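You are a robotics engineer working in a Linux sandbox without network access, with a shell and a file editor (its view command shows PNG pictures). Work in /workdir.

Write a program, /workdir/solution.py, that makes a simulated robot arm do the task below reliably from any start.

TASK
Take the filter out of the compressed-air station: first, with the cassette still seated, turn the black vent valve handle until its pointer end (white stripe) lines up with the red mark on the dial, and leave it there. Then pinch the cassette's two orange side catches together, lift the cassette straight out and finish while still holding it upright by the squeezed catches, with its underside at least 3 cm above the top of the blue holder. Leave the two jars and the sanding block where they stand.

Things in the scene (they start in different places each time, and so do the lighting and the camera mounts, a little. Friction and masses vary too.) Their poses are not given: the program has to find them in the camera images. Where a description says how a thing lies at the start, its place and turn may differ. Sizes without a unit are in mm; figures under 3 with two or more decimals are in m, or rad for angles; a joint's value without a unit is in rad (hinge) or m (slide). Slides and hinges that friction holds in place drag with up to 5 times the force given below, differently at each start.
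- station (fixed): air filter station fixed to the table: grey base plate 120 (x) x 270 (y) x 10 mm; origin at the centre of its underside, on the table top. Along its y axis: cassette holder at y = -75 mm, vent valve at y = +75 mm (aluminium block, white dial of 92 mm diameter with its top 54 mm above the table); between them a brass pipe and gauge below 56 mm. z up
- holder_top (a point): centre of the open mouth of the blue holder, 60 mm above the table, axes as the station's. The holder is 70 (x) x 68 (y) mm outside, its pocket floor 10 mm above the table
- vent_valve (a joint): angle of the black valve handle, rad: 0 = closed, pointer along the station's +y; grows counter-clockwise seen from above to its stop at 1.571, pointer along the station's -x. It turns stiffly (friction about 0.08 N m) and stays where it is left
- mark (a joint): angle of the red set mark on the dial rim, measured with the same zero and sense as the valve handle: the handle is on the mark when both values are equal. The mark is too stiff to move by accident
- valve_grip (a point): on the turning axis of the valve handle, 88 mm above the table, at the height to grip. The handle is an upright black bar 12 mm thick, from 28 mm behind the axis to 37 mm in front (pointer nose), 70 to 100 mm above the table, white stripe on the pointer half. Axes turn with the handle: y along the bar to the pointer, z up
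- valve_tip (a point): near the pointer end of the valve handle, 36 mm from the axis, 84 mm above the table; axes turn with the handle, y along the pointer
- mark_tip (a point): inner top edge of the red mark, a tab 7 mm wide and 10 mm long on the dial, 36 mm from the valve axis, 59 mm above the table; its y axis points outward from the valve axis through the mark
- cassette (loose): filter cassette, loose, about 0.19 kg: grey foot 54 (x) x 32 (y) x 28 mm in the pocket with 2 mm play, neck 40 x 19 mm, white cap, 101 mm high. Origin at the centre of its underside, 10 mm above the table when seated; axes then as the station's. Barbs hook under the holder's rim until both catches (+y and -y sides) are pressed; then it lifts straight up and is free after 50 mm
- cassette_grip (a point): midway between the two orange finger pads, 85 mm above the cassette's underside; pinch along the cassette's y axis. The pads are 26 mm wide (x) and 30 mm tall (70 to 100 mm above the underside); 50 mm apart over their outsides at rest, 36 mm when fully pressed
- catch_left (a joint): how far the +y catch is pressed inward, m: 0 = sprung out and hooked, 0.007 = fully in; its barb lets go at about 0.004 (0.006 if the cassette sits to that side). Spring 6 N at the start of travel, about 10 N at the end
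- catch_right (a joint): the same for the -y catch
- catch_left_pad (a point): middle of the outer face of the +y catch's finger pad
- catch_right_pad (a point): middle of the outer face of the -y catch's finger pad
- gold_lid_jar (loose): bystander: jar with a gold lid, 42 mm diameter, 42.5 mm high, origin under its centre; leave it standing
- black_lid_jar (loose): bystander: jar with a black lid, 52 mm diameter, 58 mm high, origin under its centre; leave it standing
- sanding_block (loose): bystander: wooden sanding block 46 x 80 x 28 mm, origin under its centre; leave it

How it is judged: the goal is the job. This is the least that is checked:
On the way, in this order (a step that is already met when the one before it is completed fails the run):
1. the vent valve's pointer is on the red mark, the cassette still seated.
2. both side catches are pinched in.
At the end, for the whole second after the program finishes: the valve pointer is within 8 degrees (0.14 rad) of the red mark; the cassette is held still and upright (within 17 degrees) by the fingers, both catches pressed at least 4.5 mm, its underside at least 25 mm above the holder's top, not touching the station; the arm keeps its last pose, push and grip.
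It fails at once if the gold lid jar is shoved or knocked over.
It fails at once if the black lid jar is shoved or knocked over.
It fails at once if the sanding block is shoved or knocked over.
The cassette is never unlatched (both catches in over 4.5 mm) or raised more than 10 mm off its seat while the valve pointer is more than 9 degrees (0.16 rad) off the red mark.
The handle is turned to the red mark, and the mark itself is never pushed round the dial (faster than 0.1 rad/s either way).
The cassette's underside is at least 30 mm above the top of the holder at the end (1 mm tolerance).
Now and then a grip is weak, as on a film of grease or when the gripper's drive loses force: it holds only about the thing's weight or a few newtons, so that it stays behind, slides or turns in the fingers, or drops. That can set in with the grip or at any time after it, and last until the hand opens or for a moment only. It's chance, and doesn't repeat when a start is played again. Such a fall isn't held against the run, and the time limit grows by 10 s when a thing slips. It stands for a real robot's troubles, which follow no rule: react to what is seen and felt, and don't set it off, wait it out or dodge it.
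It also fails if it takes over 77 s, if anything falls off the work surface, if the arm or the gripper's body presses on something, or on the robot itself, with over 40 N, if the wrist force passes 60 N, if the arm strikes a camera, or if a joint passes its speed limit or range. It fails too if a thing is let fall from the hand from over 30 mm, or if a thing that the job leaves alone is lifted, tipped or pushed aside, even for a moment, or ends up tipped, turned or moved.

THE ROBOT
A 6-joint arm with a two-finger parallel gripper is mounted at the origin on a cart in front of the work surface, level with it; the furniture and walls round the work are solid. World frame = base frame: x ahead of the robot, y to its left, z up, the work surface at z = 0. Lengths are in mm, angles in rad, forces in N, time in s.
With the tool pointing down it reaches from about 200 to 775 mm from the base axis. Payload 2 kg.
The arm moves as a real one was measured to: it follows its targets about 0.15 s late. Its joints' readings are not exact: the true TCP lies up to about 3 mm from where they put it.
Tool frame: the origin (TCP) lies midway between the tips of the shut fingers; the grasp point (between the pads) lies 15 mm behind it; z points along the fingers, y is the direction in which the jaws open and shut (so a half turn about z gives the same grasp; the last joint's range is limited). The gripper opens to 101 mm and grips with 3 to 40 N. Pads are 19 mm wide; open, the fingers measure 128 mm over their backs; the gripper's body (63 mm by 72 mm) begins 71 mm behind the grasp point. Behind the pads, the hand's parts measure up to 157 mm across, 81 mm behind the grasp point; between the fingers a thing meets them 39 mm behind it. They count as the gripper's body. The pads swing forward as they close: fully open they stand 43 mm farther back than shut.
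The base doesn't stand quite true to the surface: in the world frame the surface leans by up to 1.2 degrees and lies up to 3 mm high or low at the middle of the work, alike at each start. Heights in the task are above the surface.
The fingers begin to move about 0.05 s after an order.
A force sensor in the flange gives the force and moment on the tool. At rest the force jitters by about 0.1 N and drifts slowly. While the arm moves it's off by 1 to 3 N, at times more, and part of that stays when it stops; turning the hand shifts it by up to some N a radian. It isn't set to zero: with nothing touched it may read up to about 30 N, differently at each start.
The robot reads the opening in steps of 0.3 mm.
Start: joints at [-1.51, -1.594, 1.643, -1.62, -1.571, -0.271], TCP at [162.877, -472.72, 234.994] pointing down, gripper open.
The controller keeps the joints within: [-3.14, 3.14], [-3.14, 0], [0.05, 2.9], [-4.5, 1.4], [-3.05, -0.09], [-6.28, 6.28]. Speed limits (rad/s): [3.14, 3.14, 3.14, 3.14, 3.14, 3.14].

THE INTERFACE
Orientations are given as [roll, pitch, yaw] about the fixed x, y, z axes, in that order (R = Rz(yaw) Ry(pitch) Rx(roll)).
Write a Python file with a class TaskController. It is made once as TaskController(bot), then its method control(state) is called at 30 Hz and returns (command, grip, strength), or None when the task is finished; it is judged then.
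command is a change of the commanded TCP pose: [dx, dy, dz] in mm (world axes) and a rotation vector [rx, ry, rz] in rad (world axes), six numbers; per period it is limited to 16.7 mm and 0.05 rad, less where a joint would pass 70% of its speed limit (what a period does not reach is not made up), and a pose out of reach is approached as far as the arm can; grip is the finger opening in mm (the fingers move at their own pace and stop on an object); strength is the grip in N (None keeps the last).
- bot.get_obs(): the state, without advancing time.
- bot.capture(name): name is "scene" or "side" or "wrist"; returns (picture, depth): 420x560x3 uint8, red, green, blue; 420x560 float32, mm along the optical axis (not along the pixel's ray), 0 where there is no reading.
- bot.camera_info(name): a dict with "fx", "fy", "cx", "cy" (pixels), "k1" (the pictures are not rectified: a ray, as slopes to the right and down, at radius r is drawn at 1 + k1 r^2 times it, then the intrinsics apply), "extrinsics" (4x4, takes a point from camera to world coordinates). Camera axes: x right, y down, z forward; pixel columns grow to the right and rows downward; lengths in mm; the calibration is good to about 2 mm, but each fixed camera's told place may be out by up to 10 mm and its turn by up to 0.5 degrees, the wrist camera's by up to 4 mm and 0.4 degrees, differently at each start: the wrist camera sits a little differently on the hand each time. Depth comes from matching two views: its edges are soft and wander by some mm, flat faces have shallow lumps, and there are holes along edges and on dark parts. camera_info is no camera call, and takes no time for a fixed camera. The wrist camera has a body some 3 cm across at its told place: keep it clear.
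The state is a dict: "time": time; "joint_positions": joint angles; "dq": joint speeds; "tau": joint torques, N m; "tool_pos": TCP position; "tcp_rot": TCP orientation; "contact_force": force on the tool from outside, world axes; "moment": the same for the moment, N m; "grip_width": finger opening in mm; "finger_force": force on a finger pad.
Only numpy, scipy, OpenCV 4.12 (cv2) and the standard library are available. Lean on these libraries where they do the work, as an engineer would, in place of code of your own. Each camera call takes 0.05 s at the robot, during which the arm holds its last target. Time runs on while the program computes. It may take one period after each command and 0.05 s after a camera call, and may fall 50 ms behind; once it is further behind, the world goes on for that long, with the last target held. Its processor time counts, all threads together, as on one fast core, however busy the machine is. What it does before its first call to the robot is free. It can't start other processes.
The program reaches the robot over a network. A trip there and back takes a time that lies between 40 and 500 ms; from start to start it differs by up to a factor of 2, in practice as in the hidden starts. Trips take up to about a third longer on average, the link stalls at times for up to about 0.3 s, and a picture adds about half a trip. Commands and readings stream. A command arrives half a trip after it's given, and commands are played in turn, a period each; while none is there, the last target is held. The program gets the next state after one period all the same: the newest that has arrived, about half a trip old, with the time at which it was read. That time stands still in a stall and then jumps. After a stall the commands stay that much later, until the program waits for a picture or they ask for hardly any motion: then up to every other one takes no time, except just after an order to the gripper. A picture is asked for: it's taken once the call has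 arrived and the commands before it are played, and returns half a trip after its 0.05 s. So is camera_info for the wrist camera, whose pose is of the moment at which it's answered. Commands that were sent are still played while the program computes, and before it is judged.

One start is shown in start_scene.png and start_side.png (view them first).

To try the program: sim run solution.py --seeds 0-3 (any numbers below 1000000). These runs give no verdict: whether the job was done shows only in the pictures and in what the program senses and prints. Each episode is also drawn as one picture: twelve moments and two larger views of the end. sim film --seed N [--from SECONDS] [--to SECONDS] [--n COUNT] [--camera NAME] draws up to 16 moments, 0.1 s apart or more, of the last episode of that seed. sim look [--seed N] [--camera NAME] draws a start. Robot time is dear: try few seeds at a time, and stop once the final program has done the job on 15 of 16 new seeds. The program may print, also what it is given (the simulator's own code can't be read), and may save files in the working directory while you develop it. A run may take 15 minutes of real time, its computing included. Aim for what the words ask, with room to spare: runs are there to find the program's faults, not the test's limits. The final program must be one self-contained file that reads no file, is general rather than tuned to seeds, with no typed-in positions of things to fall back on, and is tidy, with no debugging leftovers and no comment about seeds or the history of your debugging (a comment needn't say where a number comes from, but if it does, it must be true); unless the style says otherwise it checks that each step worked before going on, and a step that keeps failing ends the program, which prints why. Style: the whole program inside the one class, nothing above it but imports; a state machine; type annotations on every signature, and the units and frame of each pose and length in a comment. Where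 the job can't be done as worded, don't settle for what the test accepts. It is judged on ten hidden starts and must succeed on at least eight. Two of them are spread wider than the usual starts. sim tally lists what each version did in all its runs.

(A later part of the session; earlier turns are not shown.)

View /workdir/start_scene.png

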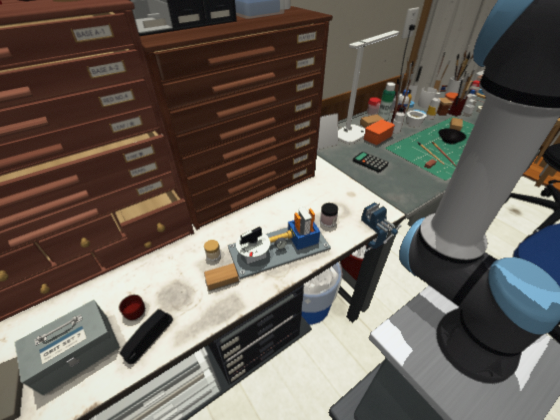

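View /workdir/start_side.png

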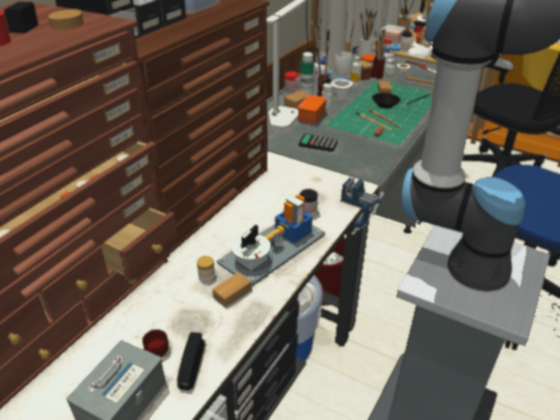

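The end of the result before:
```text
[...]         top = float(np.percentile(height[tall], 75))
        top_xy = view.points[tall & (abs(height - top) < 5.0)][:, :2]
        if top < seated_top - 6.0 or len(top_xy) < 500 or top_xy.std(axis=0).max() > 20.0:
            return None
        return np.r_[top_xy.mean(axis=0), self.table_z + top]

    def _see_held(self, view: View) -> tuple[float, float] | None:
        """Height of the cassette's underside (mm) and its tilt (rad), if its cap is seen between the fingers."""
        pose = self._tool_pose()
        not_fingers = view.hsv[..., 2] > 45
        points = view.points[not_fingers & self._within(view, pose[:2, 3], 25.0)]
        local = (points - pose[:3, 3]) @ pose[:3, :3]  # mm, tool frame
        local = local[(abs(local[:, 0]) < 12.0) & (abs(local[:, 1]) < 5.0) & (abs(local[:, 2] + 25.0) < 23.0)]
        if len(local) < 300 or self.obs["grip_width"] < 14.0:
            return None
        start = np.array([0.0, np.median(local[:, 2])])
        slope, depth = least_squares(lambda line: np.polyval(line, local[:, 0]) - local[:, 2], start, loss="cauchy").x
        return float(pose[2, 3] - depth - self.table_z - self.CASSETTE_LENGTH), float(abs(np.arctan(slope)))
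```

```bash
cd /workdir; sim run solution.py --seeds 100-107
```

```text
seed 100: ran (24.47 s)
  peaks (forces smoothed over 0.04 s; joint_speed as a share of its limit): {'wrist_N': 18.07, 'joint_speed': 0.45}
  printed:
    Done: pointer -0.021 rad from the mark; cassette 40 mm above the holder, tilted 0.00 rad.
seed 101: ran (24.9 s)
  peaks (forces smoothed over 0.04 s; joint_speed as a share of its limit): {'wrist_N': 19.56, 'joint_speed': 0.53}
  printed:
    Done: pointer -0.011 rad from the mark; cassette 40 mm above the holder, tilted 0.01 rad.
seed 102: ran (25.31 s)
  peaks (forces smoothed over 0.04 s; joint_speed as a share of its limit): {'wrist_N': 17.64, 'joint_speed': 0.51}
  printed:
    Done: pointer -0.009 rad from the mark; cassette 40 mm above the holder, tilted 0.02 rad.
seed 103: ran (23.51 s, 0.05 s of it while the program computed)
  peaks (forces smoothed over 0.04 s; joint_speed as a share of its limit): {'wrist_N': 17.0, 'joint_speed': 0.51}
  printed:
    Done: pointer -0.008 rad from the mark; cassette 40 mm above the holder, tilted 0.01 rad.
seed 104: ran (27.1 s)
  peaks (forces smoothed over 0.04 s; joint_speed as a share of its limit): {'wrist_N': 17.48, 'joint_speed': 0.48}
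  printed:
    Done: pointer -0.012 rad from the mark; cassette 40 mm above the holder, tilted 0.00 rad.
seed 105: ran (24.86 s)
  peaks (forces smoothed over 0.04 s; joint_speed as a share of its limit): {'wrist_N': 15.9, 'joint_speed': 0.44}
  printed:
    Done: pointer -0.012 rad from the mark; cassette 41 mm above the holder, tilted 0.00 rad.
seed 106: ran (25.24 s, 0.05 s of it while the program computed)
  peaks (forces smoothed over 0.04 s; joint_speed as a share of its limit): {'wrist_N': 17.18, 'joint_speed': 0.44}
  printed:
    Done: pointer +0.004 rad from the mark; cassette 40 mm above the holder, tilted 0.01 rad.
seed 107: ran (26.12 s)
  peaks (forces smoothed over 0.04 s; joint_speed as a share of its limit): {'wrist_N': 16.57, 'joint_speed': 0.45}
  printed:
    Done: pointer +0.006 rad from the mark; cassette 40 mm above the holder, tilted 0.00 rad.
seed 100 drawn, picture: /workdir/pics/film_35_100.png
seed 101 drawn, picture: /workdir/pics/film_35_101.png
seed 102 drawn, picture: /workdir/pics/film_35_102.png
seed 103 drawn, picture: /workdir/pics/film_35_103.png
seed 104 drawn, picture: /workdir/pics/film_35_104.png
seed 105 drawn, picture: /workdir/pics/film_35_105.png
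seed 106 drawn, picture: /workdir/pics/film_35_106.png
seed 107 drawn, picture: /workdir/pics/film_35_107.png
8 run
```

```bash
cd /workdir; sim run solution.py --seeds 108-115; python3 - <<'E'
import cv2,glob,numpy as np
for k,rg in enumerate((range(100,108),range(108,116))):
    t=[]
    for s in rg:
        im=cv2.imread(sorted(glob.glob(f'pics/film_*_{s}.png'))[-1])[675:]
        c=np.hstack([im[40:380,150:600],im[110:450,720:1060]]).copy();cv2.putText(c,str(s),(5,20),0,.7,(0,0,255),2);t.append(c)
    cv2.imwrite(f'dev/end{k}.png',np.vstack([np.hstack(t[i:i+2]) for i in range(0,8,2)]))
E
```

View /workdir/dev/end0.png

View /workdir/dev/end1.png

```text
seed 108: ran (26.56 s)
  peaks (forces smoothed over 0.04 s; joint_speed as a share of its limit): {'wrist_N': 16.26, 'joint_speed': 0.45}
  printed:
    Done: pointer -0.002 rad from the mark; cassette 40 mm above the holder, tilted 0.00 rad.
seed 109: ran (25.27 s)
  peaks (forces smoothed over 0.04 s; joint_speed as a share of its limit): {'wrist_N': 15.71, 'joint_speed': 0.44}
  printed:
    Done: pointer -0.015 rad from the mark; cassette 40 mm above the holder, tilted 0.00 rad.
seed 110: ran (24.97 s)
  peaks (forces smoothed over 0.04 s; joint_speed as a share of its limit): {'wrist_N': 17.56, 'joint_speed': 0.46}
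  printed:
    Done: pointer -0.004 rad from the mark; cassette 40 mm above the holder, tilted 0.01 rad.
seed 111: ran (24.68 s)
  peaks (forces smoothed over 0.04 s; joint_speed as a share of its limit): {'wrist_N': 17.41, 'joint_speed': 0.45}
  printed:
    Done: pointer -0.013 rad from the mark; cassette 40 mm above the holder, tilted 0.00 rad.
seed 112: ran (27.47 s)
  peaks (forces smoothed over 0.04 s; joint_speed as a share of its limit): {'wrist_N': 17.4, 'joint_speed': 0.44}
  printed:
    Done: pointer -0.009 rad from the mark; cassette 40 mm above the holder, tilted 0.02 rad.
seed 113: ran (24.28 s)
  peaks (forces smoothed over 0.04 s; joint_speed as a share of its limit): {'wrist_N': 16.37, 'joint_speed': 0.45}
  printed:
    Done: pointer -0.020 rad from the mark; cassette 40 mm above the holder, tilted 0.02 rad.
seed 114: ran (23.68 s)
  peaks (forces smoothed over 0.04 s; joint_speed as a share of its limit): {'wrist_N': 16.59, 'joint_speed': 0.48}
  printed:
    Done: pointer +0.000 rad from the mark; cassette 41 mm above the holder, tilted 0.01 rad.
seed 115: ran (23.95 s)
  peaks (forces smoothed over 0.04 s; joint_speed as a share of its limit): {'wrist_N': 16.21, 'joint_speed': 0.48}
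  printed:
    Done: pointer +0.005 rad from the mark; cassette 40 mm above the holder, tilted 0.00 rad.
seed 108 drawn, picture: /workdir/pics/film_43_108.png
seed 109 drawn, picture: /workdir/pics/film_43_109.png
seed 110 drawn, picture: /workdir/pics/film_43_110.png
seed 111 drawn, picture: /workdir/pics/film_43_111.png
seed 112 drawn, picture: /workdir/pics/film_43_112.png
seed 113 drawn, picture: /workdir/pics/film_43_113.png
seed 114 drawn, picture: /workdir/pics/film_43_114.png
seed 115 drawn, picture: /workdir/pics/film_43_115.png
8 run
```

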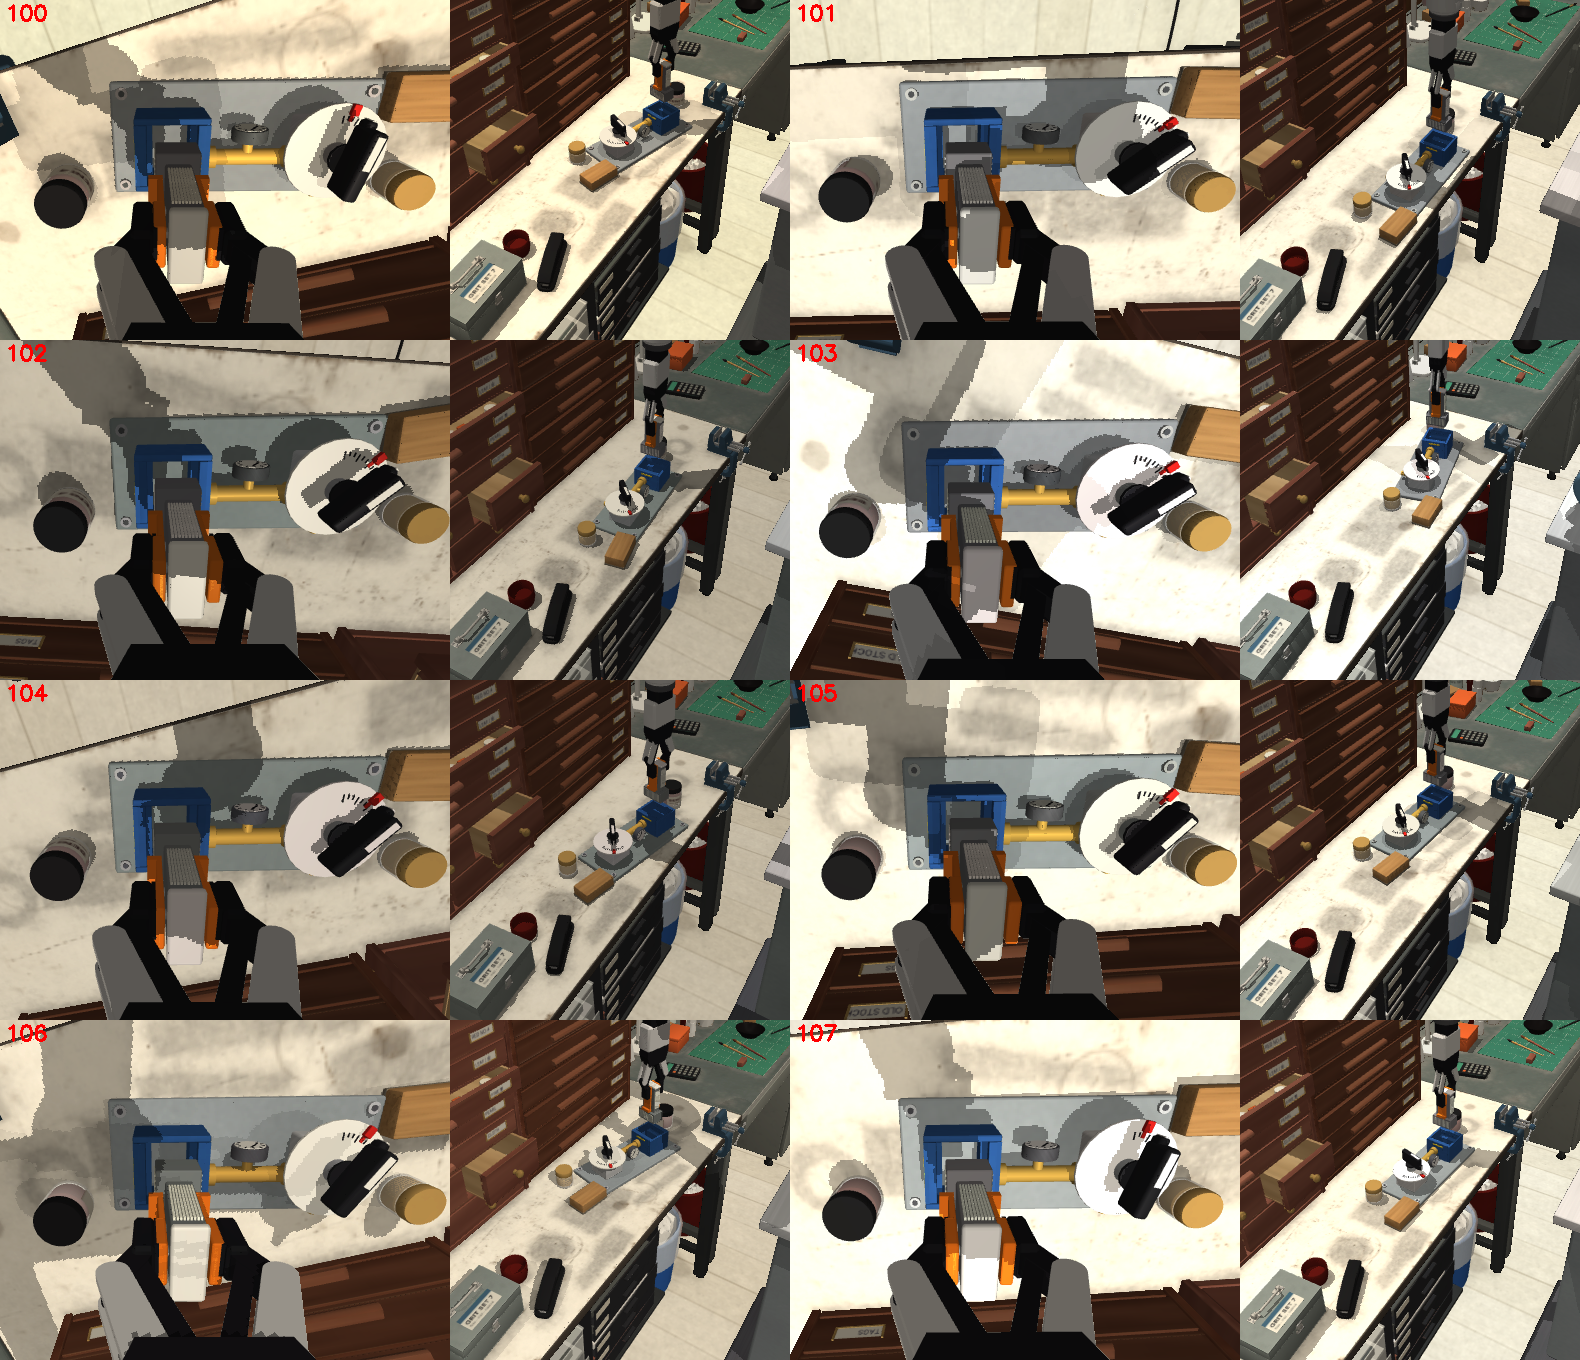

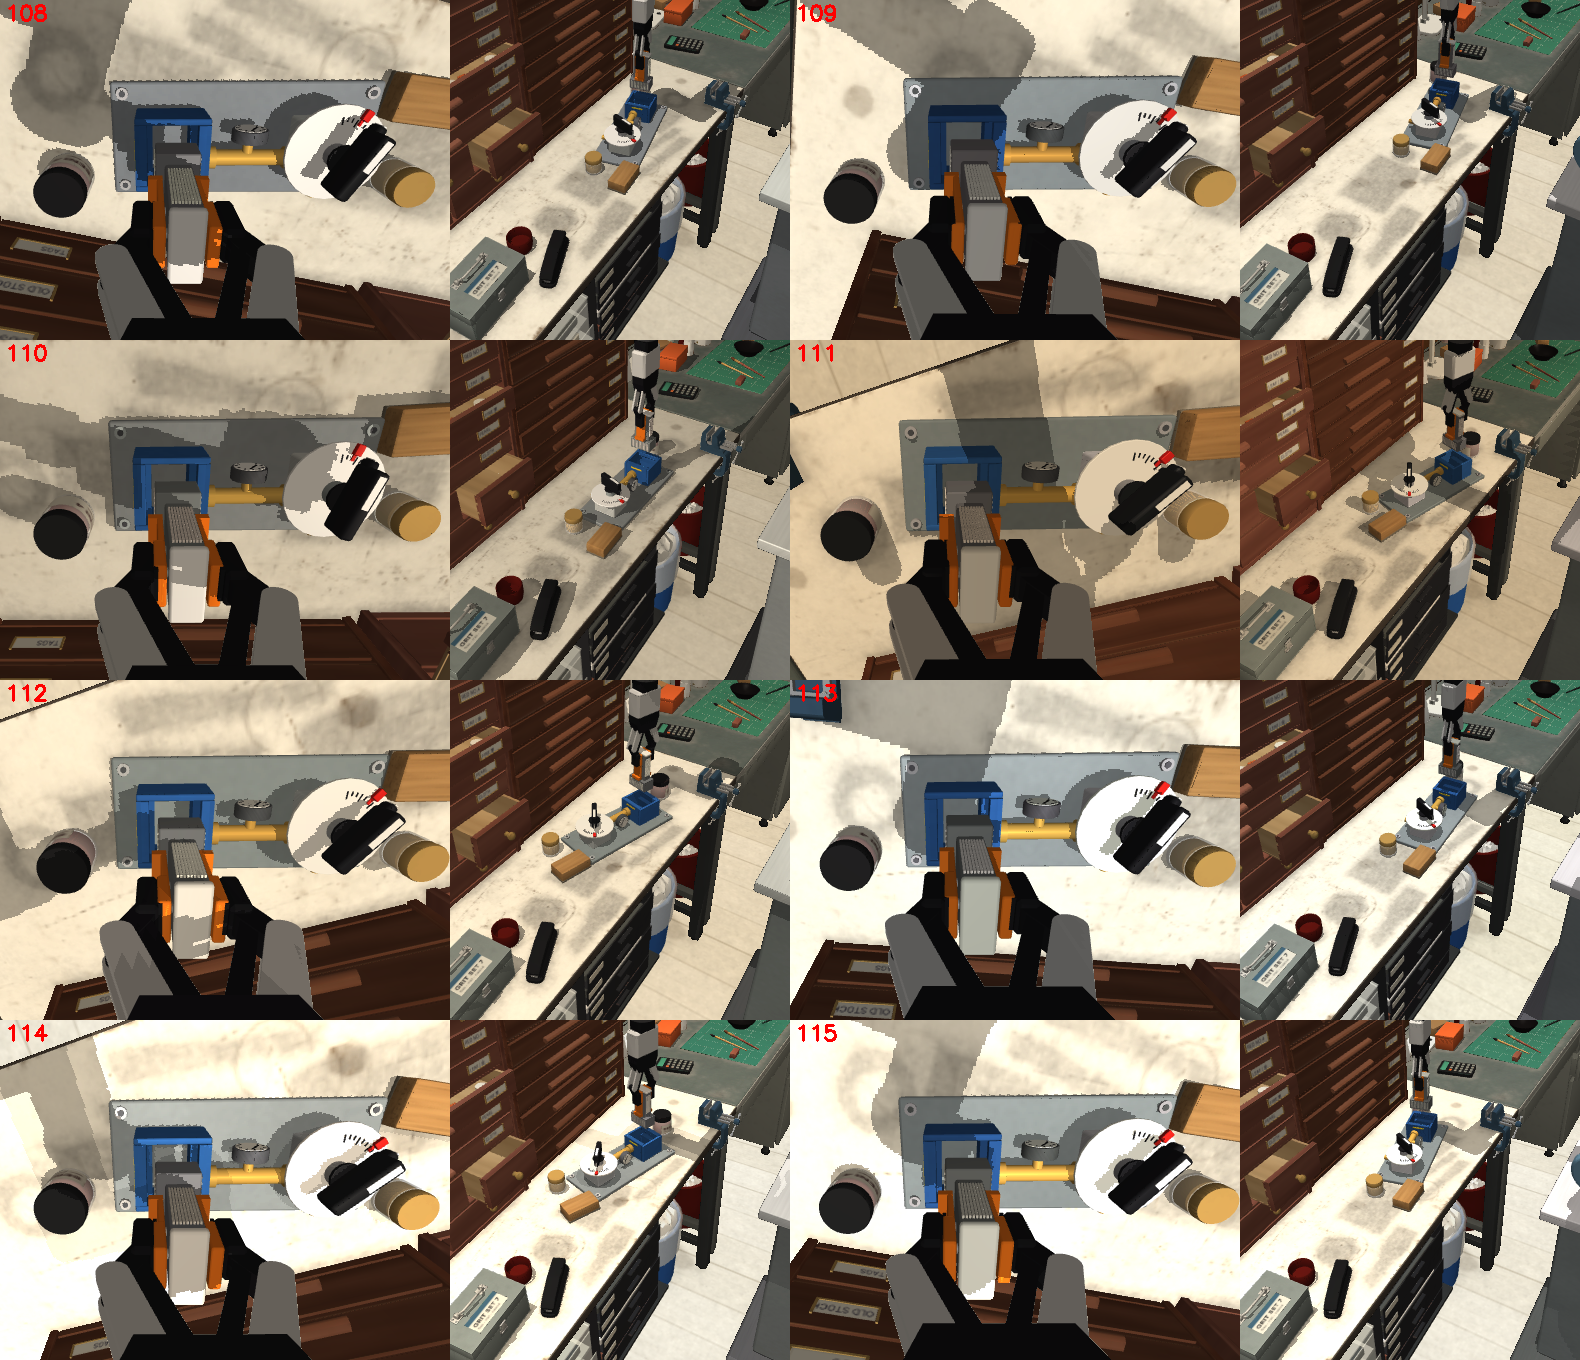

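```bash
cd /workdir; sim tally; rm -rf __pycache__; grep -n -i 'seed\|debug\|open(' solution.py
```

```text
versions 1-3: 9 runs
version 4, dev/dbg.py: 3 runs, on seeds 4-6; peak wrist force 29 N, highest fall 0 mm, largest shift of a thing to be left alone 0 mm
version 5, dev/dbg.py: 6 runs, on seeds 6-11; peak wrist force 19 N, highest fall 0 mm, largest shift of a thing to be left alone 0 mm
version 6, dev/iC.py: 1 runs, on seeds 14; peak wrist force 15 N, highest fall 0 mm, largest shift of a thing to be left alone 0 mm
version 7, dev/iA.py: 1 runs, on seeds 12; peak wrist force 19 N, highest fall 6 mm, largest shift of a thing to be left alone 0 mm
version 8, dev/iB.py: 1 runs, on seeds 13; peak wrist force 20 N, highest fall 56 mm, largest shift of a thing to be left alone 0 mm
version 9, dev/iD.py: 1 runs, on seeds 15; peak wrist force 18 N, highest fall 35 mm, largest shift of a thing to be left alone 0 mm
version 10, dev/iC.py: 1 runs, on seeds 18; peak wrist force 17 N, highest fall 0 mm, largest shift of a thing to be left alone 0 mm
version 11, dev/iB.py: 1 runs, on seeds 17; peak wrist force 18 N, highest fall 46 mm, largest shift of a thing to be left alone 0 mm
version 12, dev/iA.py: 1 runs, on seeds 16; peak wrist force 18 N, highest fall 2 mm, largest shift of a thing to be left alone 0 mm
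version 13, dev/iB.py: 1 runs, on seeds 20; peak wrist force 17 N, highest fall 2 mm, largest shift of a thing to be left alone 0 mm
version 14, dev/iA.py: 1 runs, on seeds 19; peak wrist force 18 N, highest fall 3 mm, largest shift of a thing to be left alone 0 mm
version 15, solution.py as it stands: 16 runs, on seeds 100-115; peak wrist force 20 N, highest fall 0 mm, largest shift of a thing to be left alone 0 mm
```

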